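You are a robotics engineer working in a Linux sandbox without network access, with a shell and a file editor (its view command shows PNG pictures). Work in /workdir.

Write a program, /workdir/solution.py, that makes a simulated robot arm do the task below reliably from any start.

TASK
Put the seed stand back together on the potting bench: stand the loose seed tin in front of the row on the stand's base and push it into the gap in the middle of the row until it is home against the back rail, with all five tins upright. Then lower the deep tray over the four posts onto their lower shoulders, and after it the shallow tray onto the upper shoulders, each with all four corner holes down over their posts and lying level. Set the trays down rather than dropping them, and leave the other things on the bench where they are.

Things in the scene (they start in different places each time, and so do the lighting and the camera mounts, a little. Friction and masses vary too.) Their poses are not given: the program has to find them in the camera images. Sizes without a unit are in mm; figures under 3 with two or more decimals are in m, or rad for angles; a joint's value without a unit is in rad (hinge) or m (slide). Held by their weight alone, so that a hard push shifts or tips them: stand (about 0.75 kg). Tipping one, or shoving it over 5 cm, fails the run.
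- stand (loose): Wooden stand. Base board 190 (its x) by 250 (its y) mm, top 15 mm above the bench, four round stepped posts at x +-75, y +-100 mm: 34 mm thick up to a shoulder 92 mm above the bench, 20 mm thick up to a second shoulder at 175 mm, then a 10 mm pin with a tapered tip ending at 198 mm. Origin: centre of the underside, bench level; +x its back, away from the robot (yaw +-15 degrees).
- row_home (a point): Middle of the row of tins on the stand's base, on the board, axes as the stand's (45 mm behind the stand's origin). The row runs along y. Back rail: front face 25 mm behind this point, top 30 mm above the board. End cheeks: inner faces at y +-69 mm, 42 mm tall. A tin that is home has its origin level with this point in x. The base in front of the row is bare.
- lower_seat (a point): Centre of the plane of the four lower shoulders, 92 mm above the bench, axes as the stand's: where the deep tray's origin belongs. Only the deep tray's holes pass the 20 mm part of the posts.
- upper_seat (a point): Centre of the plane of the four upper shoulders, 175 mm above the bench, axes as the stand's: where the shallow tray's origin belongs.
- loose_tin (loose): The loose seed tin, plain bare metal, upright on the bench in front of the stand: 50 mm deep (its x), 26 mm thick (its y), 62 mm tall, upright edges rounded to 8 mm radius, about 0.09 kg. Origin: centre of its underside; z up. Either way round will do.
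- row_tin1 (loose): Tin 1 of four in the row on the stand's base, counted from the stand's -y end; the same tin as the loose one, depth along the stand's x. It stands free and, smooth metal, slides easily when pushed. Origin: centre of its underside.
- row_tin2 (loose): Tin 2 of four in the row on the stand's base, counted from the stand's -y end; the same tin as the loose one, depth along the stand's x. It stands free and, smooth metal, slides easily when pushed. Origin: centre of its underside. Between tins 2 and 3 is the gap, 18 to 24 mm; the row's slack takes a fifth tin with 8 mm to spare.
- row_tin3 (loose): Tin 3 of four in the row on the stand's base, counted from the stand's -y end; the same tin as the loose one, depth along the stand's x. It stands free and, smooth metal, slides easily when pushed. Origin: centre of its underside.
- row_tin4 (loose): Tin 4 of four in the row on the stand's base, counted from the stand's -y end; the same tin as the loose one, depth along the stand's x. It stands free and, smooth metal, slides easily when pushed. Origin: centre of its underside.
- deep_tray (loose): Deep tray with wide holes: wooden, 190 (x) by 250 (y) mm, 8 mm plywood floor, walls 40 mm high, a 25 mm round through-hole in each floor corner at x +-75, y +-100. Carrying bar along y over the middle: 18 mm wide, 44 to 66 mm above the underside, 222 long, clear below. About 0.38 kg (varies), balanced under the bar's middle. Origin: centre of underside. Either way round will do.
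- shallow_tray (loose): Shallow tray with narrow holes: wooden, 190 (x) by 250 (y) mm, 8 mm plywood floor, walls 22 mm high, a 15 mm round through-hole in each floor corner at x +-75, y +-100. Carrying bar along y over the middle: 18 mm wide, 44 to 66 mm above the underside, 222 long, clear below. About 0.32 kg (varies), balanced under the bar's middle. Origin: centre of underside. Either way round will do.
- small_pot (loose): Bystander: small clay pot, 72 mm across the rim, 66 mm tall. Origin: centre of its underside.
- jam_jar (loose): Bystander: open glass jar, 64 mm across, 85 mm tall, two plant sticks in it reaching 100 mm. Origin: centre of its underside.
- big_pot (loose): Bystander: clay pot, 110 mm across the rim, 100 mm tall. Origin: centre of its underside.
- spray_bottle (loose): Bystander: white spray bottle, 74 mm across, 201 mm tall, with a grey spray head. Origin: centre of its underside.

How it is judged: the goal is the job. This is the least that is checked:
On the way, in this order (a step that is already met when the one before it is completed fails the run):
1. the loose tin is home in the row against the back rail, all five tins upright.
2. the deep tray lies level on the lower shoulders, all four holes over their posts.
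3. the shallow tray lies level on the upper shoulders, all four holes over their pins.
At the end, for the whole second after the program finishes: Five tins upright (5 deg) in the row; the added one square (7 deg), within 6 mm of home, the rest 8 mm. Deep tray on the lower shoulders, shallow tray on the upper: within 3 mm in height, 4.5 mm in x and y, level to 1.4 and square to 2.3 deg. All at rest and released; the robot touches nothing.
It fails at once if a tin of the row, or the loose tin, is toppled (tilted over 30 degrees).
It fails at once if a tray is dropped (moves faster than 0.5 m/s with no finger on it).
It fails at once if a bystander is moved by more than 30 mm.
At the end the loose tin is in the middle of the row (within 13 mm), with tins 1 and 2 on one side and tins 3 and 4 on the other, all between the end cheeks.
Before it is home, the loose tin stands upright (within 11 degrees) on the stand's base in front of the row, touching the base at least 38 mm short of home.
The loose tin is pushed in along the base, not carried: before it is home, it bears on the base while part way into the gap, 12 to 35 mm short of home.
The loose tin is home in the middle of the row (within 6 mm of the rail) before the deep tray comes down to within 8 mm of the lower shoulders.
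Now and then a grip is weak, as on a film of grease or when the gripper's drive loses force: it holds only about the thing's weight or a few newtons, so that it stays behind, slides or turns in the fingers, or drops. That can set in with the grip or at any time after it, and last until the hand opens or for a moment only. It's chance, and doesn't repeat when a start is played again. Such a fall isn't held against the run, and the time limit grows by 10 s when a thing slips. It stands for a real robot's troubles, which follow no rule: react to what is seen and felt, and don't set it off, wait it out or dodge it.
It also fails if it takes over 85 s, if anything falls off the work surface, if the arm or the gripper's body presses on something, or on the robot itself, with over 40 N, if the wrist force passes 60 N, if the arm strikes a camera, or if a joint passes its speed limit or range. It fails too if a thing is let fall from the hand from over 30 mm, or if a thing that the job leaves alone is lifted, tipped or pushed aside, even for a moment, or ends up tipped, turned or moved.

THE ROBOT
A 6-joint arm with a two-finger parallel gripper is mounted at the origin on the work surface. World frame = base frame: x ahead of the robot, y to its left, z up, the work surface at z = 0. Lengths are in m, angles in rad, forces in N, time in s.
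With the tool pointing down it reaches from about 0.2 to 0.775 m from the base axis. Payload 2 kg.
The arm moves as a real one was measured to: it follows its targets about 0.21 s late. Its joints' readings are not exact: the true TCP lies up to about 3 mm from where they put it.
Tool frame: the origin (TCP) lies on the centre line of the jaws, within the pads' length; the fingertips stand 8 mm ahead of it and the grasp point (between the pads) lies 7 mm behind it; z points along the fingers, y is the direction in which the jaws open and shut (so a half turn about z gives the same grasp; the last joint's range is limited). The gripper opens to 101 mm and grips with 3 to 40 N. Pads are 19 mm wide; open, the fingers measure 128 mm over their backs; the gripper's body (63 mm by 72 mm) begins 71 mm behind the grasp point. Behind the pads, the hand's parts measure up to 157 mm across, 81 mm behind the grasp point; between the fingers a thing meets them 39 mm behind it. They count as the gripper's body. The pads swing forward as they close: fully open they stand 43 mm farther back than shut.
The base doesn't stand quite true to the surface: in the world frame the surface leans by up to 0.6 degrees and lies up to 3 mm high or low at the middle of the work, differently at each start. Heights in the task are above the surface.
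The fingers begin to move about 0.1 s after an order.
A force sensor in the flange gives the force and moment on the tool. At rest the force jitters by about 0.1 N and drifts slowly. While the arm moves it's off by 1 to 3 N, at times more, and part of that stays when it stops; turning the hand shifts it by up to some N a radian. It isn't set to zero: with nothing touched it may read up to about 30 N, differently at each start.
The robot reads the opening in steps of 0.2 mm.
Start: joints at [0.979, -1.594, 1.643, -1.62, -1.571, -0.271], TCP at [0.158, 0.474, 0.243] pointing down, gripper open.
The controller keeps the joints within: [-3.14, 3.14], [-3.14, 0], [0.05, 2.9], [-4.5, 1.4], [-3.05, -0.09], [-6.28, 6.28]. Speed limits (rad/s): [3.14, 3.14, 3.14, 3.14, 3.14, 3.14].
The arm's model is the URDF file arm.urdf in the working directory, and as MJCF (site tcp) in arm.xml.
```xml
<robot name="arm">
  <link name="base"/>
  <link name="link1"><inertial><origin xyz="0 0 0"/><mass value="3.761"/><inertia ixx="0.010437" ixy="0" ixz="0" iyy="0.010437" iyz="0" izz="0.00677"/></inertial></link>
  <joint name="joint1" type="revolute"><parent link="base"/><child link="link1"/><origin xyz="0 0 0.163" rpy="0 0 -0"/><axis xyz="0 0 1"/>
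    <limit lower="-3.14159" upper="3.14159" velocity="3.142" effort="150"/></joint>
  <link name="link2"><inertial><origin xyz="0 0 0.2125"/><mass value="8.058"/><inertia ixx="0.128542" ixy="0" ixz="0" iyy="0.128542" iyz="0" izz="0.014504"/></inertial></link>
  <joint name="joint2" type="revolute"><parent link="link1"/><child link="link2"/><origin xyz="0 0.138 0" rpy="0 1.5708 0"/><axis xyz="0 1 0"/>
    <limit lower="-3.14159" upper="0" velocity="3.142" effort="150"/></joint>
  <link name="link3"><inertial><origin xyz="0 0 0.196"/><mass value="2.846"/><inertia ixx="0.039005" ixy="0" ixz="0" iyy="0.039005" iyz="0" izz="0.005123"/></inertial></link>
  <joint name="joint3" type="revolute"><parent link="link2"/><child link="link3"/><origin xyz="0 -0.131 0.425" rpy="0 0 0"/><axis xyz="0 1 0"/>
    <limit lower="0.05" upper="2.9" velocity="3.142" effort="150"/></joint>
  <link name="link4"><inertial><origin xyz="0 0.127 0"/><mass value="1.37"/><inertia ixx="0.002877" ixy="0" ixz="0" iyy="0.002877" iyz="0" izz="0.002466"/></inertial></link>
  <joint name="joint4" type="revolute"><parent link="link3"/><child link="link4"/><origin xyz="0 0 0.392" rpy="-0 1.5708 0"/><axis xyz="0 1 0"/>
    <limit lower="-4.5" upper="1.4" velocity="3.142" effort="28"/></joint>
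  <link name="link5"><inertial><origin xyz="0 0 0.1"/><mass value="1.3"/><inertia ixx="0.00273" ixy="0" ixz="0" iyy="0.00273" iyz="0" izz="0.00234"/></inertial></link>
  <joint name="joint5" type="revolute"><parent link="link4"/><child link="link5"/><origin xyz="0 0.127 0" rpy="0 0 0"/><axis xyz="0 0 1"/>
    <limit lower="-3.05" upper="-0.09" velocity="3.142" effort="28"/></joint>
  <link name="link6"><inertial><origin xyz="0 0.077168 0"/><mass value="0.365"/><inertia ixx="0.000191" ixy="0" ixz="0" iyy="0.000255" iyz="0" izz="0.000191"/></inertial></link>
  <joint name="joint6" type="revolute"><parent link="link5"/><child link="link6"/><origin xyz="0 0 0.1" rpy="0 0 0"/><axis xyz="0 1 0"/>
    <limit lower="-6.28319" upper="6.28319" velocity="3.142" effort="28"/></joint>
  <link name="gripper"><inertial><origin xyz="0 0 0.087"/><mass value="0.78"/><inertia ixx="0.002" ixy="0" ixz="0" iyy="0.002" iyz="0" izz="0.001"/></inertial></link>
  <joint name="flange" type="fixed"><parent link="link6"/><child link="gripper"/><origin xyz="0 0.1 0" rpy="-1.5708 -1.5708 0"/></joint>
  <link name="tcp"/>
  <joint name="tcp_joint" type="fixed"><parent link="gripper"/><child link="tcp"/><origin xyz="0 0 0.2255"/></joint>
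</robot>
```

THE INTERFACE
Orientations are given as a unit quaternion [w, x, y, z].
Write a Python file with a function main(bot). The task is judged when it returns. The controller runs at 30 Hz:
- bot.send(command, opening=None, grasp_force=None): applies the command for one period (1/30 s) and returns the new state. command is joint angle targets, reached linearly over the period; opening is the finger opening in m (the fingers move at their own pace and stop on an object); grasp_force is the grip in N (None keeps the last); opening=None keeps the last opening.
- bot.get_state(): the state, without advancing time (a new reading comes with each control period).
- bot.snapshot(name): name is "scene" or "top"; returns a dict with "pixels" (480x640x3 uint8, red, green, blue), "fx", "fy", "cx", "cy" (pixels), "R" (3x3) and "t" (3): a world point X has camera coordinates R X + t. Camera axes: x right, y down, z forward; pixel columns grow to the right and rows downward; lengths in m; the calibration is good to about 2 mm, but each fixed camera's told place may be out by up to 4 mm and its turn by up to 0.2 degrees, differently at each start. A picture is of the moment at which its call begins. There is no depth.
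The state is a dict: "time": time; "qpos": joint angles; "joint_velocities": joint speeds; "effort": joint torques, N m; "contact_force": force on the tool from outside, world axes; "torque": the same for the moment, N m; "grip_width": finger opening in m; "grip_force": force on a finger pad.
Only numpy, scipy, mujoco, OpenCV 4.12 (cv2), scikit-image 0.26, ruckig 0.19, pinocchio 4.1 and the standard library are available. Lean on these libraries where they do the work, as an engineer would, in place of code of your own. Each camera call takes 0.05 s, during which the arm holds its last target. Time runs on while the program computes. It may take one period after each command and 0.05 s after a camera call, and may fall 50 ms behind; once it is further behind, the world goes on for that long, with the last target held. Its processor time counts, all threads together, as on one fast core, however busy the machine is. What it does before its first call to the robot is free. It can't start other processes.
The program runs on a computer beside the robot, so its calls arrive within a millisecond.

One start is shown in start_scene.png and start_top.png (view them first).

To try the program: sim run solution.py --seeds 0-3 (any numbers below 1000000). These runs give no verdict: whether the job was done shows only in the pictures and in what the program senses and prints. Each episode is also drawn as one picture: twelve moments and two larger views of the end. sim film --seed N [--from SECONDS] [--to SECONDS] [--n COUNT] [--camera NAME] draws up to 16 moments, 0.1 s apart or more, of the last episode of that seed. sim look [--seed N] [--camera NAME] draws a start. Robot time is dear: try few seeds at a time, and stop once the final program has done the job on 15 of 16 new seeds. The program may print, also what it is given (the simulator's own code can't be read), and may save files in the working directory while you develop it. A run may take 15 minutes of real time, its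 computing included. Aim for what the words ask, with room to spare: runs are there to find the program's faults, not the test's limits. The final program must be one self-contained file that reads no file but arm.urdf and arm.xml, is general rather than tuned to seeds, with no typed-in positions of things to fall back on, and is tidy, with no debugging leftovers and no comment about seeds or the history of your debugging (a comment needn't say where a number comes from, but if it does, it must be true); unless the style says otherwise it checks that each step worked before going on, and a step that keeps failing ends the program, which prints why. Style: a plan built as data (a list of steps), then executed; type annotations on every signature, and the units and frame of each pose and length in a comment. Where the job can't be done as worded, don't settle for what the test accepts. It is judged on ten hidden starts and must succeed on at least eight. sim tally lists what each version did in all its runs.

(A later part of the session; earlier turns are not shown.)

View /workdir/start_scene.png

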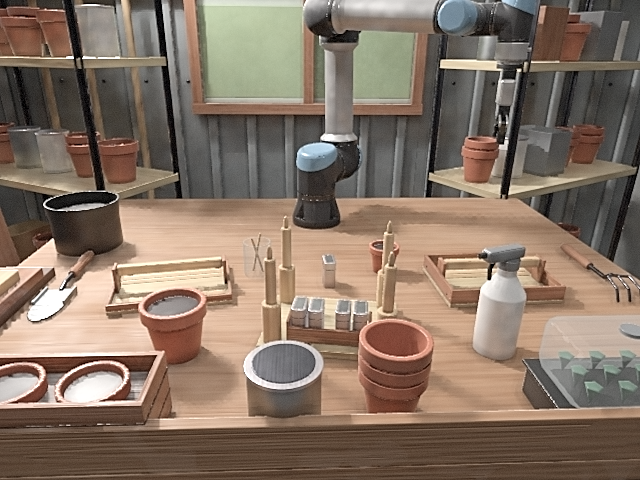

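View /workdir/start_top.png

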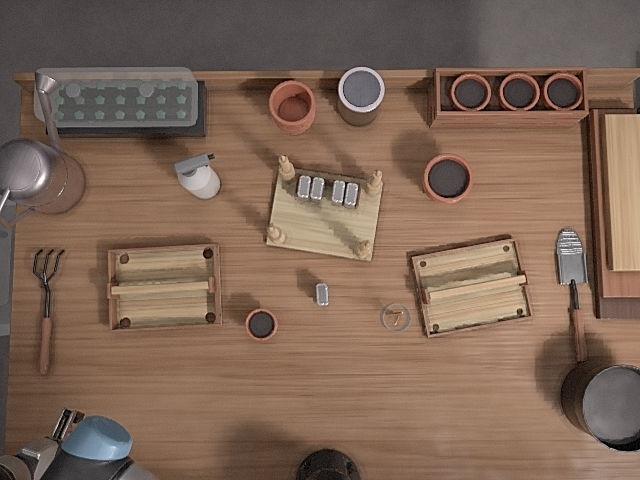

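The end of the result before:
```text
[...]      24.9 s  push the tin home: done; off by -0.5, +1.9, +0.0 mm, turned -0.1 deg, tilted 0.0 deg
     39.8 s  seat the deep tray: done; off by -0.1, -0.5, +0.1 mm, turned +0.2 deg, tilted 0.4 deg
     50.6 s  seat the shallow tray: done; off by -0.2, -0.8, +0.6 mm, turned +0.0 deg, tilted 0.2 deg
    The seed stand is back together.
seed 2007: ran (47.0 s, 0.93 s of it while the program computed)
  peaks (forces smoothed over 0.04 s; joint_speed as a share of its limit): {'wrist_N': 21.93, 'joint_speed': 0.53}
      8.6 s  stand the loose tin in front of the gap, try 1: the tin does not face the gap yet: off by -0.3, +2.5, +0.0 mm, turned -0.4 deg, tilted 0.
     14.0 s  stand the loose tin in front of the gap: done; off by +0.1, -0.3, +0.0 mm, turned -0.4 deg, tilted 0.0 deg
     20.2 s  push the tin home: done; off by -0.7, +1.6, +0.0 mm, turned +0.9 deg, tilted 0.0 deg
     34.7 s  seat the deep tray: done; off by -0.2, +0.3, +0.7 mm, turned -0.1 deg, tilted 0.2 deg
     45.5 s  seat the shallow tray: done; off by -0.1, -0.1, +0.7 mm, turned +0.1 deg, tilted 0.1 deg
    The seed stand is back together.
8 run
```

```bash
cd /workdir && cat data/final2.txt | head -200; sim tally
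```

```bash
cd /workdir && cat dev/part2.py
```

```text
seed 2000: ran (47.82 s, 0.95 s of it while the program computed)
  peaks (forces smoothed over 0.04 s; joint_speed as a share of its limit): {'wrist_N': 21.21, 'joint_speed': 0.61}
  printed:
      0.0 s  find the things on the bench: done; stand at x 0.644, y +0.014 m, turned +0 deg
      9.0 s  stand the loose tin in front of the gap, try 1: the tin does not face the gap yet: off by -1.2, +2.5, +0.0 mm, turned +2.0 deg, tilted 0.0 deg
     14.4 s  stand the loose tin in front of the gap: done; off by +0.1, -0.0, +0.0 mm, turned +2.1 deg, tilted 0.0 deg
     20.6 s  push the tin home: done; off by -0.2, +2.0, +0.0 mm, turned +1.5 deg, tilted 0.0 deg
     35.3 s  seat the deep tray: done; off by +1.5, -0.2, +0.1 mm, turned +0.4 deg, tilted 0.5 deg
     46.4 s  seat the shallow tray: done; off by +0.0, -0.5, +0.2 mm, turned +0.3 deg, tilted 0.1 deg
    The seed stand is back together.
seed 2001: ran (60.53 s, 1.46 s of it while the program computed)
  peaks (forces smoothed over 0.04 s; joint_speed as a share of its limit): {'wrist_N': 22.97, 'joint_speed': 0.48}
  printed:
      0.0 s  find the things on the bench: done; stand at x 0.637, y -0.025 m, turned +13 deg
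      9.3 s  stand the loose tin in front of the gap, try 1: the tin does not face the gap yet: off by +1.3, +4.0, +0.0 mm, turned +0.1 deg, tilted 0.0 deg
     14.7 s  stand the loose tin in front of the gap: done; off by -0.1, -0.0, +0.0 mm, turned -1.7 deg, tilted 0.0 deg
     20.8 s  push the tin home: done; off by -0.5, +0.9, +0.0 mm, turned -1.7 deg, tilted 0.0 deg
     26.6 s  seat the deep tray, try 1: the grip went weak, so the tray was put down again
     32.4 s  seat the deep tray, try 2: it slipped out of the fingers
     48.4 s  seat the deep tray: done; off by +0.8, +0.7, +0.2 mm, turned -0.0 deg, tilted 0.6 deg
     59.1 s  seat the shallow tray: done; off by -0.4, +0.1, +0.6 mm, turned +0.0 deg, tilted 0.0 deg
    The seed stand is back together.
seed 2002: ran (55.3 s, 0.87 s of it while the program computed)
  peaks (forces smoothed over 0.04 s; joint_speed as a share of its limit): {'wrist_N': 20.15, 'joint_speed': 0.53}
  printed:
      0.0 s  find the things on the bench: done; stand at x 0.656, y +0.044 m, turned -10 deg
      5.7 s  stand the loose tin in front of the gap, try 1: the grip went weak, so the tin was put down again
     16.3 s  stand the loose tin in front of the gap, try 2: the tin does not face the gap yet: off by +0.5, +3.9, +0.0 mm, turned +0.0 deg, tilted 0.0 deg
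     21.7 s  stand the loose tin in front of the gap: done; off by +0.2, -0.1, +0.0 mm, turned +0.7 deg, tilted 0.0 deg
     27.9 s  push the tin home: done; off by -0.5, +1.3, +0.0 mm, turned +0.3 deg, tilted 0.0 deg
     42.6 s  seat the deep tray: done; off by +0.6, +0.2, +0.2 mm, turned -0.1 deg, tilted 0.4 deg
     53.9 s  seat the shallow tray: done; off by -0.2, -0.2, +0.2 mm, turned -0.1 deg, tilted 0.0 deg
    The seed stand is back together.
seed 2003: ran (47.66 s, 0.99 s of it while the program computed)
  peaks (forces smoothed over 0.04 s; joint_speed as a share of its limit): {'wrist_N': 25.14, 'joint_speed': 0.71}
  printed:
      0.0 s  find the things on the bench: done; stand at x 0.629, y +0.036 m, turned +14 deg
      8.7 s  stand the loose tin in front of the gap, try 1: the tin does not face the gap yet: off by +0.2, +3.6, +0.0 mm, turned -0.7 deg, tilted 0.0 deg
     14.1 s  stand the loose tin in front of the gap: done; off by -0.0, +0.0, +0.0 mm, turned +0.1 deg, tilted 0.0 deg
     20.4 s  push the tin home: done; off by -0.3, +0.9, +0.0 mm, turned -0.2 deg, tilted 0.0 deg
     35.2 s  seat the deep tray: done; off by -0.3, +0.7, +0.3 mm, turned -0.2 deg, tilted 0.2 deg
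     46.3 s  seat the shallow tray: done; off by +0.1, +0.4, +0.5 mm, turned -0.0 deg, tilted 0.3 deg
    The seed stand is back together.
seed 2004: ran (42.07 s, 0.7 s of it while the program computed)
  peaks (forces smoothed over 0.04 s; joint_speed as a share of its limit): {'wrist_N': 23.76, 'joint_speed': 0.65}
  printed:
      0.0 s  find the things on the bench: done; stand at x 0.646, y -0.019 m, turned +5 deg
      8.9 s  stand the loose tin in front of the gap: done; off by -0.5, +1.4, +0.0 mm, turned +0.4 deg, tilted 0.0 deg
     15.1 s  push the tin home: done; off by -0.5, +1.9, +0.0 mm, turned +0.8 deg, tilted 0.0 deg
     29.6 s  seat the deep tray: done; off by +0.1, +0.3, +0.1 mm, turned -0.1 deg, tilted 0.2 deg
     40.7 s  seat the shallow tray: done; off by -0.2, +0.0, +0.5 mm, turned +0.0 deg, tilted 0.4 deg
    The seed stand is back together.
seed 2005: ran (52.55 s, 0.95 s of it while the program computed)
  peaks (forces smoothed over 0.04 s; joint_speed as a share of its limit): {'wrist_N': 23.5, 'joint_speed': 0.62}
  printed:
      0.0 s  find the things on the bench: done; stand at x 0.648, y +0.001 m, turned +11 deg
      9.0 s  stand the loose tin in front of the gap, try 1: the tin does not face the gap yet: off by +0.0, +4.1, -0.0 mm, turned -1.3 deg, tilted 0.0 deg
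     14.4 s  stand the loose tin in front of the gap: done; off by +0.5, -0.2, +0.0 mm, turned -0.5 deg, tilted 0.0 deg
     20.6 s  push the tin home, try 1: the tin is not square in the row: off by -0.5, +3.5, +0.0 mm, turned +9.2 deg, tilted 0.0 deg
     25.4 s  push the tin home: done; off by -0.0, +1.7, +0.0 mm, turned +0.2 deg, tilted 0.0 deg
     40.2 s  seat the deep tray: done; off by -0.0, -0.1, +0.3 mm, turned +0.1 deg, tilted 0.3 deg
     51.1 s  seat the shallow tray: done; off by -0.2, +0.1, +0.1 mm, turned +0.2 deg, tilted 0.3 deg
    The seed stand is back together.
seed 2006: ran (52.07 s, 0.8 s of it while the program computed)
  peaks (forces smoothed over 0.04 s; joint_speed as a share of its limit): {'wrist_N': 22.15, 'joint_speed': 0.57}
  printed:
      0.0 s  find the things on the bench: done; stand at x 0.657, y +0.005 m, turned -4 deg
      8.9 s  stand the loose tin in front of the gap, try 1: the tin does not face the gap yet: off by -0.6, +1.5, -0.0 mm, turned -0.9 deg, tilted 0.0 deg
     14.3 s  stand the loose tin in front of the gap: done; off by +0.2, -0.1, +0.0 mm, turned -0.4 deg, tilted 0.0 deg
     20.3 s  push the tin home, try 1: the tin is not square in the row: off by -1.2, +3.8, +0.0 mm, turned +11.0 deg, tilted 0.0 deg
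     24.9 s  push the tin home: done; off by -0.5, +1.9, +0.0 mm, turned -0.1 deg, tilted 0.0 deg
     39.8 s  seat the deep tray: done; off by -0.1, -0.5, +0.1 mm, turned +0.2 deg, tilted 0.4 deg
     50.6 s  seat the shallow tray: done; off by -0.2, -0.8, +0.6 mm, turned +0.0 deg, tilted 0.2 deg
    The seed stand is back together.
seed 2007: ran (47.0 s, 0.93 s of it while the program computed)
  peaks (forces smoothed over 0.04 s; joint_speed as a share of its limit): {'wrist_N': 21.93, 'joint_speed': 0.53}
  printed:
      0.0 s  find the things on the bench: done; stand at x 0.650, y -0.001 m, turned +5 deg
      8.6 s  stand the loose tin in front of the gap, try 1: the tin does not face the gap yet: off by -0.3, +2.5, +0.0 mm, turned -0.4 deg, tilted 0.0 deg
     14.0 s  stand the loose tin in front of the gap: done; off by +0.1, -0.3, +0.0 mm, turned -0.4 deg, tilted 0.0 deg
     20.2 s  push the tin home: done; off by -0.7, +1.6, +0.0 mm, turned +0.9 deg, tilted 0.0 deg
     34.7 s  seat the deep tray: done; off by -0.2, +0.3, +0.7 mm, turned -0.1 deg, tilted 0.2 deg
     45.5 s  seat the shallow tray: done; off by -0.1, -0.1, +0.7 mm, turned +0.1 deg, tilted 0.1 deg
    The seed stand is back together.
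seed 2000 drawn, picture: /workdir/pics/film_69_2000.png
seed 2001 drawn, picture: /workdir/pics/film_69_2001.png
seed 2002 drawn, picture: /workdir/pics/film_69_2002.png
seed 2003 drawn, picture: /workdir/pics/film_69_2003.png
seed 2004 drawn, picture: /workdir/pics/film_69_2004.png
seed 2005 drawn, picture: /workdir/pics/film_69_2005.png
seed 2006 drawn, picture: /workdir/pics/film_69_2006.png
seed 2007 drawn, picture: /workdir/pics/film_69_2007.png
8 run
versions 1-3: 11 runs
version 4, dev/trial.py: 4 runs, on seeds 1-4; peak wrist force 23 N, highest fall 0 mm, largest shift of a thing to be left alone 0 mm
version 5, dev/trial.py: 6 runs, on seeds 13-18; peak wrist force 26 N, highest fall 0 mm, largest shift of a thing to be left alone 0 mm
version 6, dev/inj18.py: 1 runs, on seeds 18; peak wrist force 25 N, highest fall 12 mm, largest shift of a thing to be left alone 0 mm
version 7, dev/inj20.py: 1 runs, on seeds 20; peak wrist force 10 N, highest fall 4 mm, largest shift of a thing to be left alone 0 mm
version 8, dev/inj21.py: 1 runs, on seeds 21; peak wrist force 22 N, highest fall 0 mm, largest shift of a thing to be left alone 0 mm
version 9, dev/inj22.py: 1 runs, on seeds 22; peak wrist force 23 N, highest fall 56 mm, largest shift of a thing to be left alone 0 mm
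version 10, dev/inj19.py: 1 runs, on seeds 19; peak wrist force 23 N, highest fall 39 mm, largest shift of a thing to be left alone 0 mm
version 11, dev/inj21.py: 1 runs, on seeds 21; peak wrist force 22 N, highest fall 21 mm, largest shift of a thing to be left alone 0 mm
version 12, solution.py: 8 runs, on seeds 1000-1007; peak wrist force 29 N, highest fall 0 mm, largest shift of a thing to be left alone 0 mm
version 13, dev/trial.py: 1 runs, on seeds 1005; peak wrist force 25 N, highest fall 0 mm, largest shift of a thing to be left alone 0 mm
version 14, dev/capture.py: 24 runs, on seeds 100-123; peak wrist force 0 N, highest fall 0 mm, largest shift of a thing to be left alone 0 mm
version 15, solution.py as it stands: 9 runs, on seeds 1005,2000-2007; peak wrist force 25 N, highest fall 0 mm, largest shift of a thing to be left alone 0 mm
```

```text


# ---------------------------------------------------------------- moving

PERIOD = 1 / 30  # s
JOINT_SPEED = 2.2  # rad/s, well under the joints' limit
LEAD = 0.12  # s by which commands run ahead of the path, against the arm's lag
TOOL = pose(roll=np.pi)  # the robot's tool frame in the hand frame


@dataclass(frozen=True)
class Pace:
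    speed: float         # m/s
    acceleration: float  # m/s^2


FREE, CARRY, NEAR = Pace(0.6, 2.0), Pace(0.35, 0.9), Pace(0.15, 0.8)
SINK, SLIDE, CREEP, FEEL = Pace(0.06, 0.4), Pace(0.04, 0.4), Pace(0.022, 0.3), Pace(0.012, 0.3)


class Arm:
    """Straight moves of the hand (base frame), the jaws, and the wrist force."""

    def __init__(self, bot: Any) -> None:
        self.model = mujoco.MjModel.from_xml_path("arm.xml")
        self.data = mujoco.MjData(self.model)
        self.bot = bot
        self.state = bot.get_state()
        self.joints = np.array(self.state["qpos"])  # the path's present point: rad
        self.trail = deque([self.joints], maxlen=5)  # and its last few
        self.forces = deque([np.array(self.state["contact_force"])], maxlen=6)  # N, base frame
        self.zero = self.forces[0]
        self.opening, self.squeeze = self.state["grip_width"], 40.0  # m, N
        self.held_width: float | None = None  # m; None while nothing is held
        self.grip_weak = False  # whether the pads have lost force since they gripped

    @property
    def hand(self) -> Pose:
        """Where the hand has been sent (base frame)."""
        return self.forward(self.joints)

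    def forward(self, joints: Array) -> Pose:
        """The hand's pose (base frame) at `joints` (rad)."""
        self.data.qpos[:] = joints
        mujoco.mj_kinematics(self.model, self.data)
        tool = np.eye(4)
        tool[:3, :3], tool[:3, 3] = self.data.site_xmat[0].reshape(3, 3), self.data.site_xpos[0]
        return tool @ TOOL

    def inverse(self, hand: Pose, near: Array) -> Array:
        """The joints (rad), close to `near`, that put the hand at `hand` (base frame)."""
        joints, jacobian = near.copy(), np.zeros((6, 6))
        for _ in range(2):
            now = self.forward(joints)
            mujoco.mj_comPos(self.model, self.data)
            mujoco.mj_jacSite(self.model, self.data, jacobian[:3], jacobian[3:], 0)
            turn = Rotation.from_matrix(hand[:3, :3] @ now[:3, :3].T).as_rotvec()
            joints += np.linalg.solve(jacobian, np.r_[hand[:3, 3] - now[:3, 3], turn])
        low, high = self.model.jnt_range.T
        if ((joints < low + 0.02) | (joints > high - 0.02)).any():
            raise StepFailed("the move is beyond the joints' range")
        return joints

    def joint_path(self, path: Array) -> Array:
        """The joints (rad), one row per period, that take the hand along `path` (rows as from
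        coordinates(), base frame), slowed wherever a joint would run too fast."""
        rows = [self.joints]
        for point in path[1:]:
            rows.append(self.inverse(pose(*point), rows[-1]))
        periods = np.maximum(1, np.abs(np.diff(rows, axis=0)).max(1) / (JOINT_SPEED * PERIOD))
        reached = np.r_[0, np.cumsum(periods)]
        ticks = np.arange(1, np.ceil(reached[-1]) + 1)
        return np.stack([np.interp(ticks, reached, joint) for joint in np.transpose(rows)], 1)

    def tick(self, joints: Array) -> None:
        """Advance the path to `joints` (rad) in one period, and mind what is held."""
        command = joints + (joints - self.joints) * LEAD / PERIOD
        self.joints = joints
        self.trail.append(joints)
        self.state = self.bot.send(command, opening=self.opening, grasp_force=self.squeeze)
        self.forces.append(np.array(self.state["contact_force"]))
        if self.held_width is not None:
            if self.state["grip_force"] < 0.7 * self.squeeze and not self.grip_weak: print('   weak at', self.state['time'], self.state['grip_force'])  # DEV
            self.grip_weak |= self.state["grip_force"] < 0.7 * self.squeeze
            if self.state["grip_width"] < self.held_width - 0.005:
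                self.held_width = None
                raise StepFailed("it slipped out of the fingers")

    def wait(self, seconds: float) -> None:
        for _ in range(round(seconds / PERIOD)):
            self.tick(self.joints)

    def tare(self) -> None:
        """Come to rest and take the force there as zero."""
        self.wait(0.4)
        self.zero = np.mean(self.forces, 0)

    def force(self) -> Array:
        """The force on the hand since the last tare (N, base frame), lightly smoothed."""
        return np.mean(list(self.forces)[-2:], 0) - self.zero

    def move(self, goals: Sequence[Pose], pace: Pace, blend: float = 0.0,
             until: Callable[[], bool] | None = None) -> bool:
        """Move the hand through `goals` (base frame), rounding each corner from `blend` m
        before it. If `until` comes true, stop there and return True."""
        points = np.array([coordinates(each) for each in (self.hand, *goals)])
        points[:, 3] = np.unwrap(points[:, 3])
        path = points[:1]
        overlap = 0  # periods for which the next leg runs together with the last
        for leg in np.diff(points, axis=0):
            offsets = straight_leg(leg, pace)
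            start = len(path) - min(overlap, len(offsets))
            path = np.r_[path, np.tile(path[-1], (start + len(offsets) - len(path), 1))]
            path[start:] += offsets
            overlap = int((np.linalg.norm((offsets - leg)[:, :3], axis=1) < blend).sum())
        for joints in self.joint_path(path):
            self.tick(joints)
            if until is not None and until():
                return True
        return False

    def probe(self, goal: Pose, pace: Pace, direction: Array, limit: float,
              until: Callable[[], bool] | None = None) -> bool:
        """Move to `goal` unless `until` comes true or more than `limit` N opposes `direction`
        (both base frame). In that last case go back to where the contact began; return True."""
        def resisted() -> bool:
            return -self.force() @ direction > limit

        self.move([goal], pace, until=lambda: resisted() or (until is not None and until()))
        for _ in range(3):  # the arm is still catching up
            if not resisted():
                self.wait(PERIOD)
        if resisted():
            self.joints = self.trail[0]
        return resisted()

    def open(self, width: float) -> None:
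        """Open the jaws to `width` (m) and wait for them."""
        self.held_width, self.opening = None, width
        for _ in range(45):
            if abs(self.state["grip_width"] - width) < 0.003:
                return
            self.wait(PERIOD)
        raise StepFailed("the jaws are blocked")

    def grip(self, width: float, squeeze: float) -> None:
        """Close the jaws with `squeeze` N on something that should be `width` m wide."""
        self.opening, self.squeeze = 0.0, squeeze
        self.wait(0.2)
        for _ in range(20):
            before = self.state["grip_width"]
            self.wait(0.1)
            if before - self.state["grip_width"] < 0.0003:
                break
        if abs(self.state["grip_width"] - width) > 0.004:
            raise StepFailed(f"the jaws stopped at {self.state['grip_width'] * 1000:.0f} mm")
        self.held_width, self.grip_weak = self.state["grip_width"], False


def straight_leg(leg: Array, pace: Pace) -> Array:
    """A jerk-limited move by `leg` (x, y, z in m, three angles in rad): an offset per period."""
    request = InputParameter(6)
    request.current_position, request.target_position = [0.0] * 6, leg.tolist()
    request.max_velocity = [pace.speed] * 3 + [1.4] * 3
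    request.max_acceleration = [pace.acceleration] * 3 + [4.0] * 3
    request.max_jerk = [8 * limit for limit in request.max_acceleration]
    request.synchronization = Synchronization.Phase
    trajectory = Trajectory(6)
    Ruckig(6).calculate(request, trajectory)
    times = np.arange(1, int(trajectory.duration / PERIOD) + 2) * PERIOD
    return np.array([trajectory.at_time(min(time, trajectory.duration))[0] for time in times])


# ---------------------------------------------------------------- the job

CRUISE = 0.30  # m, bench frame: the TCP's height in free travel, over everything
LOW_CRUISE = 0.125  # m, bench frame: the same between the front posts, over tins and pots
PARK = pose(0.27, 0.1, CRUISE, yaw=0.8)   # the hand, bench frame: out of the top camera's way
TIN_GRIP = pose(z=0.029)                  # the hand in the tin frame
TRAY_GRIP = pose(z=0.044, yaw=np.pi / 2)  # the hand in the tray frame
OPENING, SQUEEZE = 0.05, 30.0  # m, N
TIN_SPOT_X = ROW_X - 2 * TIN_HALF[0] - 0.012  # m, stand frame: where the tin is stood
DOORSTEP_X = -BOARD_HALF[0] - 0.036  # m, stand frame: a tin here is clear of the board
# The hand in a frame on the leading bottom edge of the shut pads, leaning back so that
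# nothing else of it meets the tins.
PUSHER = pose(pitch=np.radians(-10)) @ pose(-0.0095, 0, 0.008)
PUSH_HEIGHT = BOARD_TOP + 0.017  # m, stand frame: below the top of the back rail
PUSH_LIMIT = 2.8  # N: more than the tins need, less than it takes to shove the stand
CARRY_HEIGHT = 0.23  # m, bench frame: a carried tray's underside, over posts and bottle
SEATS = {"deep_tray": LOWER_SEAT, "shallow_tray": UPPER_SEAT}
# How each tray goes down the posts: height of its underside (m, stand frame), pace, and the
# force (N) that ends the move. It is slowest where it can meet a shoulder.
PAST_PINS = [(UPPER_SEAT + 0.004, CREEP, 3.0), (UPPER_SEAT - 0.005, FEEL, 3.0)]
DESCENTS = {"shallow_tray": PAST_PINS,
            "deep_tray": [*PAST_PINS, (LOWER_SEAT + 0.005, SINK, 6.0),
                          (LOWER_SEAT + 0.005, CREEP, 4.0), (LOWER_SEAT - 0.005, FEEL, 3.0)]}
# Sideways offsets (m, stand frame) to try in turn when a tray catches on the posts.
NUDGES = [(0.0, 0.0), (0.0, 0.0), (0.0025, 0.0), (-0.0025, 0.0), (0.0, 0.0025), (0.0, -0.0025),
          (0.003, 0.003), (-0.003, -0.003), (0.003, -0.003), (-0.003, 0.003)]


def raised(frame: Pose, height: float) -> Pose:
    """`frame` moved straight up or down to z = `height` (m, same frame)."""
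    return pose(z=height - frame[2, 3]) @ frame


def hole_heights(tray: Pose) -> Array:
    """The z (m) of the four holes of a tray at the pose `tray`, in that pose's frame."""
    return transform(tray, np.c_[POSTS, np.zeros(4)])[:, 2]


def describe(offset: Array) -> str:
    """In words: an offset x, y, z (m), yaw, pitch, roll (rad) from where a thing belongs."""
    x, y, z = offset[:3] * 1000
    return (f"off by {x:+.1f}, {y:+.1f}, {z:+.1f} mm, turned {np.degrees(offset[3]):+.1f} deg, "
            f"tilted {np.degrees(np.hypot(*offset[4:])):.1f} deg")


def log(job, *a):  # DEV
    print('%5.1f' % job.arm.state['time'], *[np.round(coordinates(x) * ([1e3] * 3 + [57.3] * 3), 1).tolist() if isinstance(x, np.ndarray) and x.shape == (4, 4) else np.round(x, 2).tolist() if isinstance(x, (np.ndarray, float)) else x for x in a])  # DEV


class Job:
    """The actions and checks of the plan. Poses are in the bench frame unless noted."""

    def __init__(self, bot: Any) -> None:
        self.eyes = Eyes()
        self.arm = Arm(bot)
        self.poses = self.eyes.poses
        self.bench = pose()  # the bench frame in the base frame, as the arm finds it
        self.support: dict[str, dict[str, float]] = {}  # of the survey
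        self.tin_placed = pose()  # where the arm last let go of the tin
        self.push_overrun = 0.0  # m along the stand's x: how far past home the push ended
        self.tin_seen = True  # whether the tin has been seen since it was last touched

    @property
    def hand(self) -> Pose:
        """Where the hand has been sent (bench frame)."""
        return relative(self.bench, self.arm.hand)

    @property
    def heading(self) -> float:
        """The stand's yaw (rad, bench frame)."""
        return float(coordinates(self.poses["stand"])[3])

    def on_stand(self, name: str) -> Array:
        """Where a thing is in the stand frame: x, y, z (m), yaw, pitch, roll (rad)."""
        return coordinates(facing(relative(self.poses["stand"], self.poses[name]), 0))

    def move(self, goals: Sequence[Pose], pace: Pace, blend: float = 0.0,
             until: Callable[[], bool] | None = None) -> bool:
        """Arm.move() in the bench frame."""
        return self.arm.move([self.bench @ goal for goal in goals], pace, blend, until)

    def lower(self, goal: Pose, pace: Pace, limit: float,
              until: Callable[[], bool] | None = None) -> bool:
        """Move the hand down to `goal`; True if it met more than `limit` N on the way."""
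        return self.arm.probe(self.bench @ goal, pace, -self.bench[:3, 2], limit, until)

    def travel(self, goal: Pose, height: float = CRUISE) -> None:
        """Take the empty hand up to `height` (m), across, and down to `goal`."""
        height = max(height, self.hand[2, 3], goal[2, 3])
        self.move([raised(self.hand, height), raised(goal, height), goal], FREE, 0.02)

    def grasp(self, hand: Pose, width: float, cruise: float) -> None:
        """Travel at `cruise` (m), come down to the pose `hand`, and grip `width` m."""
        self.arm.opening = OPENING
        self.travel(hand @ pose(z=0.048), cruise)
        self.arm.tare()
        if self.lower(hand, NEAR, 8.0):
            raise StepFailed("the fingers came down on something")
        self.arm.grip(width, SQUEEZE)
        log(self, 'gripped', self.arm.state['grip_width'] * 1e3, self.arm.state['grip_force'])  # DEV

    def look(self) -> None:
        """Take fresh pictures; the arm must be at rest."""
        shots = {camera: self.arm.bot.snapshot(camera) for camera in CAMERAS}
        self.eyes.show({camera: Picture(shot) for camera, shot in shots.items()},
                       self.arm.state["qpos"])

    def look_from(self, hand: Pose, cruise: float) -> None:
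        """Travel to the pose `hand` at `cruise` (m) and take fresh pictures there."""
        self.travel(hand, cruise)
        self.arm.wait(0.2)
        self.look()

    def measure_stand(self) -> None:
        """Follow the stand, which may have been nudged."""
        before = self.poses['stand']  # DEV
        self.eyes.snap("stand", CAMERAS, x=(0.016, 0.001), y=(0.012, 0.001), yaw=(0.06, 0.008))
        support = self.eyes.refine({"stand": LYING_DOUBT}, ["stand"])["stand"]
        log(self, 'stand moved', relative(before, self.poses['stand']), np.array(list(support.values())))  # DEV
        if max(support.values()) < PLAUSIBLE:
            raise StepFailed("the stand is not where it was")

    # The survey.

    def survey(self) -> None:
        self.look()
        self.support = self.eyes.survey()
        self.bench = self.poses["bench"]
        log(self, 'bench', self.bench, 'stand', self.poses['stand'], 'tin', self.poses[TIN])  # DEV

    def check_survey(self) -> str:
        for name, support in self.support.items():
< truncated lines 306-309 >
...y {y:+.3f} m, turned {np.degrees(self.heading):+.0f} deg"

    def forget(self) -> None:
        """Drop all a failed survey has noted."""
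        self.poses.clear()
        self.poses["bench"] = pose()

    # The tin.

    def gap_y(self) -> float:
        """The line to push along (m, stand frame): mid-gap, as far as the slack allows."""
        middle = (self.on_stand("row_tin2")[1] + self.on_stand("row_tin3")[1]) / 2
        return float(np.clip(middle, -SLACK / 2, SLACK / 2))

    def look_at_row(self) -> None:
        """Draw the hand up and out between the front posts, and look."""
        self.look_from(self.poses["stand"] @ pose(-0.17, 0, LOW_CRUISE), LOW_CRUISE)
        self.measure_stand()

    def stand_tin(self) -> None:
        """Pick the tin up, wherever it stands, and stand it on the board facing the gap."""
        stand, tin = self.poses["stand"], facing(self.poses[TIN], self.heading)
        self.tin_seen = False
        self.grasp(tin @ TIN_GRIP, 2 * TIN_HALF[1], LOW_CRUISE)
        spot = stand @ pose(TIN_SPOT_X, self.gap_y(), BOARD_TOP)
        if tin[2, 3] > BOARD_TOP / 2:
            way = [each @ pose(z=0.004) for each in (tin, spot)]
        else:
            way = [raised(each, BOARD_TOP + 0.01) for each in (tin, stand @ pose(DOORSTEP_X), spot)]

        def tin_x() -> float:
            """How far in the carried tin is (m, stand frame)."""
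            return float(relative(stand, self.hand)[0, 3])

        if self.move([each @ TIN_GRIP for each in way], NEAR, 0.005,
                     until=lambda: self.arm.grip_weak and tin_x() < -BOARD_HALF[0]):
            back = min(0.0, DOORSTEP_X - tin_x())
            self.move([pose(*back * stand[:3, 0]) @ self.hand], NEAR)
            self.set_down(raised(self.hand, TIN_GRIP[2, 3] - 0.002))
            raise StepFailed("the grip went weak, so the tin was put down again")
        self.set_down(spot @ pose(z=-0.005) @ TIN_GRIP)
        self.tin_placed = self.hand @ np.linalg.inv(TIN_GRIP)
        log(self, 'tin set', relative(stand, self.tin_placed), self.arm.force())  # DEV

    def set_down(self, lowest: Pose) -> None:
        """Lower what is held until it bears, the hand going to `lowest` at most; let go."""
        self.arm.tare()
        self.lower(lowest, CREEP, 2.5)
        self.arm.wait(0.1)
        self.arm.open(OPENING)

    def find_tin_on_board(self) -> bool:
        self.tin_seen = self.eyes.find_tin(BOARD_TOP, (-BOARD_HALF[0] - 0.03, 0.018), (-0.1, 0.1)) \
            and self.on_stand(TIN)[0] > -BOARD_HALF[0]
        return self.tin_seen

    def check_tin_stands(self) -> str:
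        """The tin must face the gap. How far it is from where the jaws centred it is the
        sideways error between arm and cameras, which is taken out from here on."""
        self.look_at_row()
        if not self.find_tin_on_board():
            raise StepFailed("the tin does not stand on the board")
        offset = self.on_stand(TIN) - [TIN_SPOT_X, self.gap_y(), BOARD_TOP, 0, 0, 0]
        error = relative(self.tin_placed, self.poses[TIN])[1, 3]
        log(self, 'tin stands', relative(self.poses['stand'], self.poses[TIN]), 'gap', self.gap_y() * 1e3, 'error', error * 1e3)  # DEV
        if abs(error) < 0.012:
            self.bench = self.bench @ pose(*-error * self.tin_placed[:3, 1])
        if (np.abs(offset[[0, 1, 3]]) > [0.012, 0.0015, 0.1]).any():
            raise StepFailed(f"the tin does not face the gap yet: {describe(offset)}")
        return describe(offset)

    def recover_tin(self) -> None:
        """Let go and find the tin again, unless it has just been seen."""
        if not self.tin_seen:
            self.arm.open(OPENING)
            self.look_from(PARK, CRUISE)
            self.measure_stand()
            if not (self.find_tin_on_board() or self.eyes.find_tin(0, *BEFORE_STAND)):
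                raise StepFailed("the tin is nowhere to be seen standing upright")

    def push_tin(self) -> None:
        """Push the tin along the board with the shut fingertips until the rail stops it."""
        stand, (x, y) = self.poses["stand"], self.on_stand(TIN)[:2]
        ahead = (self.bench @ stand)[:3, 0]  # base frame

        def behind(tin_x: float) -> Pose:
            """The hand's pose that touches the tin when that is at `tin_x` (m, stand frame)."""
            return stand @ pose(tin_x - TIN_HALF[0], y, PUSH_HEIGHT) @ PUSHER

        self.arm.opening = 0.0
        self.travel(behind(x - 0.015), LOW_CRUISE)
        self.arm.tare()
        for goal, pace in ((ROW_X - 0.01, SLIDE), (ROW_X + 0.01, FEEL)):
            if self.arm.probe(self.bench @ behind(goal), pace, ahead, PUSH_LIMIT):
                break
        log(self, 'pushed', pace, relative(behind(ROW_X), self.hand), self.arm.force())  # DEV
        self.push_overrun = float(relative(stand, self.hand)[0, 3]
                                  - relative(stand, behind(ROW_X))[0, 3])
        self.move([pose(*-0.012 * stand[:3, 0]) @ self.hand], NEAR)

    def check_row(self) -> str:
        """Five lids must lie side by side at the rail, the added one square in the middle.
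        The push's overrun is then the lengthways error between arm and cameras."""
        self.look_at_row()
        line = self.on_stand(TIN)[1]
        for name, place in zip((TIN, *ROW), (0, -2, -1, 1, 2)):
            y = line if name == TIN else place * (2 * TIN_HALF[1] + SLACK / 8)
            x, lid = self.eyes.find_lid(y)
            log(self, name, x * 1e3, lid)  # DEV
            if lid < 0.5:
                raise StepFailed(f"{name} is not to be seen upright in its place")
            self.poses[name] = self.poses["stand"] @ pose(x, y, BOARD_TOP)
            if ROW_X - x > (0.0035 if name == TIN else 0.007):
                raise StepFailed(f"{name} is {(ROW_X - x) * 1000:.0f} mm short of the rail")
        self.eyes.snap(TIN, CAMERAS, y=(0.004, 0.001), yaw=(0.06, 0.03))
        self.eyes.fit_from_above(TIN)
        log(self, 'home', relative(self.poses['stand'], self.poses[TIN]))  # DEV
        offset = self.on_stand(TIN) - [ROW_X, 0, BOARD_TOP, 0, 0, 0]
        if abs(offset[3]) > np.radians(6):
            raise StepFailed(f"the tin is not square in the row: {describe(offset)}")
        self.bench = self.bench @ pose(*self.push_overrun * self.poses["stand"][:3, 0])
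        return describe(offset)

    def recover_push(self) -> None:
        """If the tin caught at the mouth of the gap, stand it up in front of the gap anew."""
        if self.on_stand(TIN)[0] < 0.004:
            self.eyes.follow_row()
            self.eyes.snap(TIN, CAMERAS, x=(0.003, 0.001), y=(0.008, 0.001), yaw=(0.24, 0.03))
            if self.eyes.fit_from_above(TIN) < SURE:
                raise StepFailed("the tin is not to be seen upright in front of the gap")
            self.stand_tin()
            self.check_tin_stands()

    # The trays.

    def over_posts(self, height: float, nudge: Sequence[float] = (0.0, 0.0)) -> Pose:
        """The pose of a level tray at `height`, off centre by `nudge` (m, stand frame)."""
        return self.poses["stand"] @ pose(*nudge, height)

    def fetch_tray(self, name: str) -> None:
        """Grip a tray by its bar and bring it over the posts."""
        tray = facing(self.poses[name], self.heading)
        self.grasp(tray @ TRAY_GRIP, 2 * BAR_HALF[0], CRUISE)
        hover = self.over_posts(PIN_TIP + 0.016)
        if tray[2, 3] > LOWER_SEAT / 2:  # askew on the posts: level it about its highest hole
            level = pose(*tray[:2, 3], hole_heights(tray).max() + 0.002, coordinates(tray)[3])
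            way = [level, raised(level, max(level[2, 3], hover[2, 3])), hover]
            self.move([each @ TRAY_GRIP for each in way], SINK)
            return

        def weak_on_the_way_up() -> bool:
            return self.arm.grip_weak and np.linalg.norm(self.hand[:2, 3] - tray[:2, 3]) < 0.04

        way = [raised(tray, CARRY_HEIGHT), raised(hover, CARRY_HEIGHT), hover]
        if self.move([each @ TRAY_GRIP for each in way], CARRY, 0.012, weak_on_the_way_up):
            above = self.hand[2, 3] - (tray @ TRAY_GRIP)[2, 3]
            self.move([tray @ pose(z=height) @ TRAY_GRIP for height in (above, min(above, 0.03))],
                      CARRY, 0.02)
            self.set_down(tray @ pose(z=-0.002) @ TRAY_GRIP)
            raise StepFailed("the grip went weak, so the tray was put down again")

    def measure_grip(self, name: str, grip: Pose) -> Pose:
        """The hand's pose in the frame of the tray it holds, believed to be `grip`."""
        self.arm.wait(0.3)
        self.look()
        self.poses[name] = expected = self.hand @ np.linalg.inv(grip)
        support = self.eyes.measure_tray(name, HELD_DOUBT)
        log(self, name, relative(self.poses['stand'], self.poses[name]), support)  # DEV
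        if support < SURE:  # it may have slid or turned in the fingers
            near = self.poses[name]
            if not self.eyes.hunt_tray(name, expected @ pose(z=-0.01),
                                       (0.006, 0.025, 0.02, 0.02, 0.01, 0.3)):
                if support < PLAUSIBLE:
                    raise StepFailed("the tray is not to be seen in the hand")
                self.poses[name] = near
        return relative(self.poses[name], self.hand)

    def line_up(self, name: str) -> Pose:
        """Bring the held tray's holes over the pins by sight. Returns the hand's pose in the
        tray frame."""
        grip = TRAY_GRIP
        for _ in range(4):
            grip = self.measure_grip(name, grip)
            offset = self.on_stand(name)
            close = np.abs(offset[:2]).max() < 0.003 and np.abs(offset[3:]).max() < 0.02
            self.move([self.over_posts(PIN_TIP + (0.004 if close else 0.012)) @ grip], NEAR)
            if close:
                break
        return grip

    def sink_tray(self, name: str, grip: Pose, nudge: Sequence[float]) -> float:
        """Lower the held tray until it bears. Returns its height then (m, stand frame)."""
        def height() -> float:
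            return float((self.hand @ np.linalg.inv(grip))[2, 3])

        self.move([self.over_posts(height(), nudge) @ grip], NEAR)
        self.arm.tare()
        for goal, pace, limit in DESCENTS[name]:
            # After a slip the tray may hang lower than thought, which rules out the fast pace.
            unsure = (lambda: self.arm.grip_weak) if pace is SINK else None
            if goal < height() - 0.001 and self.lower(self.over_posts(goal, nudge) @ grip,
                                                      pace, limit, unsure):
                break
        log(self, 'lowered', nudge, height() * 1e3, self.arm.force())  # DEV
        return height()

    def seat_tray(self, name: str) -> None:
        """Carry a tray over the posts, line it up and lower it onto its shoulders."""
        if self.tray_is_seated(name):
            return
        self.fetch_tray(name)
        grip = self.line_up(name)
        height = np.inf
        for nudge in NUDGES:
            before, height = height, self.sink_tray(name, grip, nudge)
            # A slip feels like a contact and makes the height unsure, so after one the tray
            # is let go once it has borne twice at one height. The check tells where that is.
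            bears = self.arm.grip_weak and abs(height - before) < 0.003
            if height < SEATS[name] + 0.004 or bears or nudge == NUDGES[-1]:
                break
            self.move([pose(z=0.003) @ self.hand], NEAR)
        self.arm.wait(0.1)
        self.arm.open(OPENING)

    def off_seat(self, name: str) -> Array:
        """A tray's offset from its seat: x, y, z (m), yaw, pitch, roll (rad), stand frame."""
        return self.on_stand(name) - [0, 0, SEATS[name], 0, 0, 0]

    def tray_is_seated(self, name: str) -> bool:
        return bool((np.abs(self.off_seat(name)) < [0.004, 0.004, 0.003, 0.035, 0.02, 0.02]).all())

    def check_tray(self, name: str) -> str:
        """With the arm drawn back out of the way, the tray must be seen on its shoulders."""
        self.look_from(self.poses["stand"] @ pose(-0.22, 0, CRUISE, np.pi / 2), CRUISE)
        self.poses[name] = self.over_posts(SEATS[name])
        self.measure_stand()
        support = self.eyes.measure_tray(name, FREE_DOUBT)
        log(self, name, relative(self.poses['stand'], self.poses[name]), support)  # DEV
        if support < SURE or not self.tray_is_seated(name):
            raise StepFailed("the tray does not lie level on its shoulders")
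        return describe(self.off_seat(name))

    def recover_tray(self, name: str) -> None:
        """Let go and find the tray again: flat on the bench, or somewhere on the posts."""
        if self.arm.held_width is not None:
            self.set_down(raised(self.hand, TRAY_GRIP[2, 3]))
        self.arm.open(OPENING)
        self.look_from(PARK, CRUISE)
        self.poses.pop(name, None)
        self.measure_stand()
        if self.eyes.find_trays([name]):
            log(self, 'found', self.poses[name])  # DEV
            return
        low, high = SEATS[name] - 0.004, PIN_TIP + 0.004
        if not self.eyes.hunt_tray(name, self.over_posts((low + high) / 2),
                                   (0.03, 0.03, (high - low) / 2, 0.15, 0.25, 0.25)):
            raise StepFailed("the tray lies neither flat on the bench nor on the posts")


# ---------------------------------------------------------------- the plan

@dataclass(frozen=True)
class Step:
    title: str
    act: Callable[[Job], None]
    check: Callable[[Job], str]  # says what it saw, or raises StepFailed
    recover: Callable[[Job], None]  # makes ready for another try
    tries: int = 5


PLAN = [
    Step("find the things on the bench", Job.survey, Job.check_survey, Job.forget),
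    Step("stand the loose tin in front of the gap", Job.stand_tin, Job.check_tin_stands,
         Job.recover_tin, tries=6),
    Step("push the tin home", Job.push_tin, Job.check_row, Job.recover_push),
    *(Step(f"seat the {name.replace('_', ' ')}", partial(Job.seat_tray, name=name),
           partial(Job.check_tray, name=name), partial(Job.recover_tray, name=name))
      for name in TRAYS),
]


def carry_out(job: Job, step: Step) -> bool:
    """Try a step until its check passes; False if it never does."""
    for attempt in range(1, step.tries + 1):
        try:
            if attempt > 1:
                step.recover(job)
            step.act(job)
            seen = step.check(job)
        except StepFailed as reason:
            print(f"{job.arm.state['time']:5.1f} s  {step.title}, try {attempt}: {reason}")
        else:
            print(f"{job.arm.state['time']:5.1f} s  {step.title}: done; {seen}")
            return True
    return False


def main(bot: Any) -> None:
    cv2.setNumThreads(1)
    job = Job(bot)
    for step in PLAN:
        if not carry_out(job, step):
            print(f"Giving up: could not {step.title}.")
            return
    print("The seed stand is back together.")
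```

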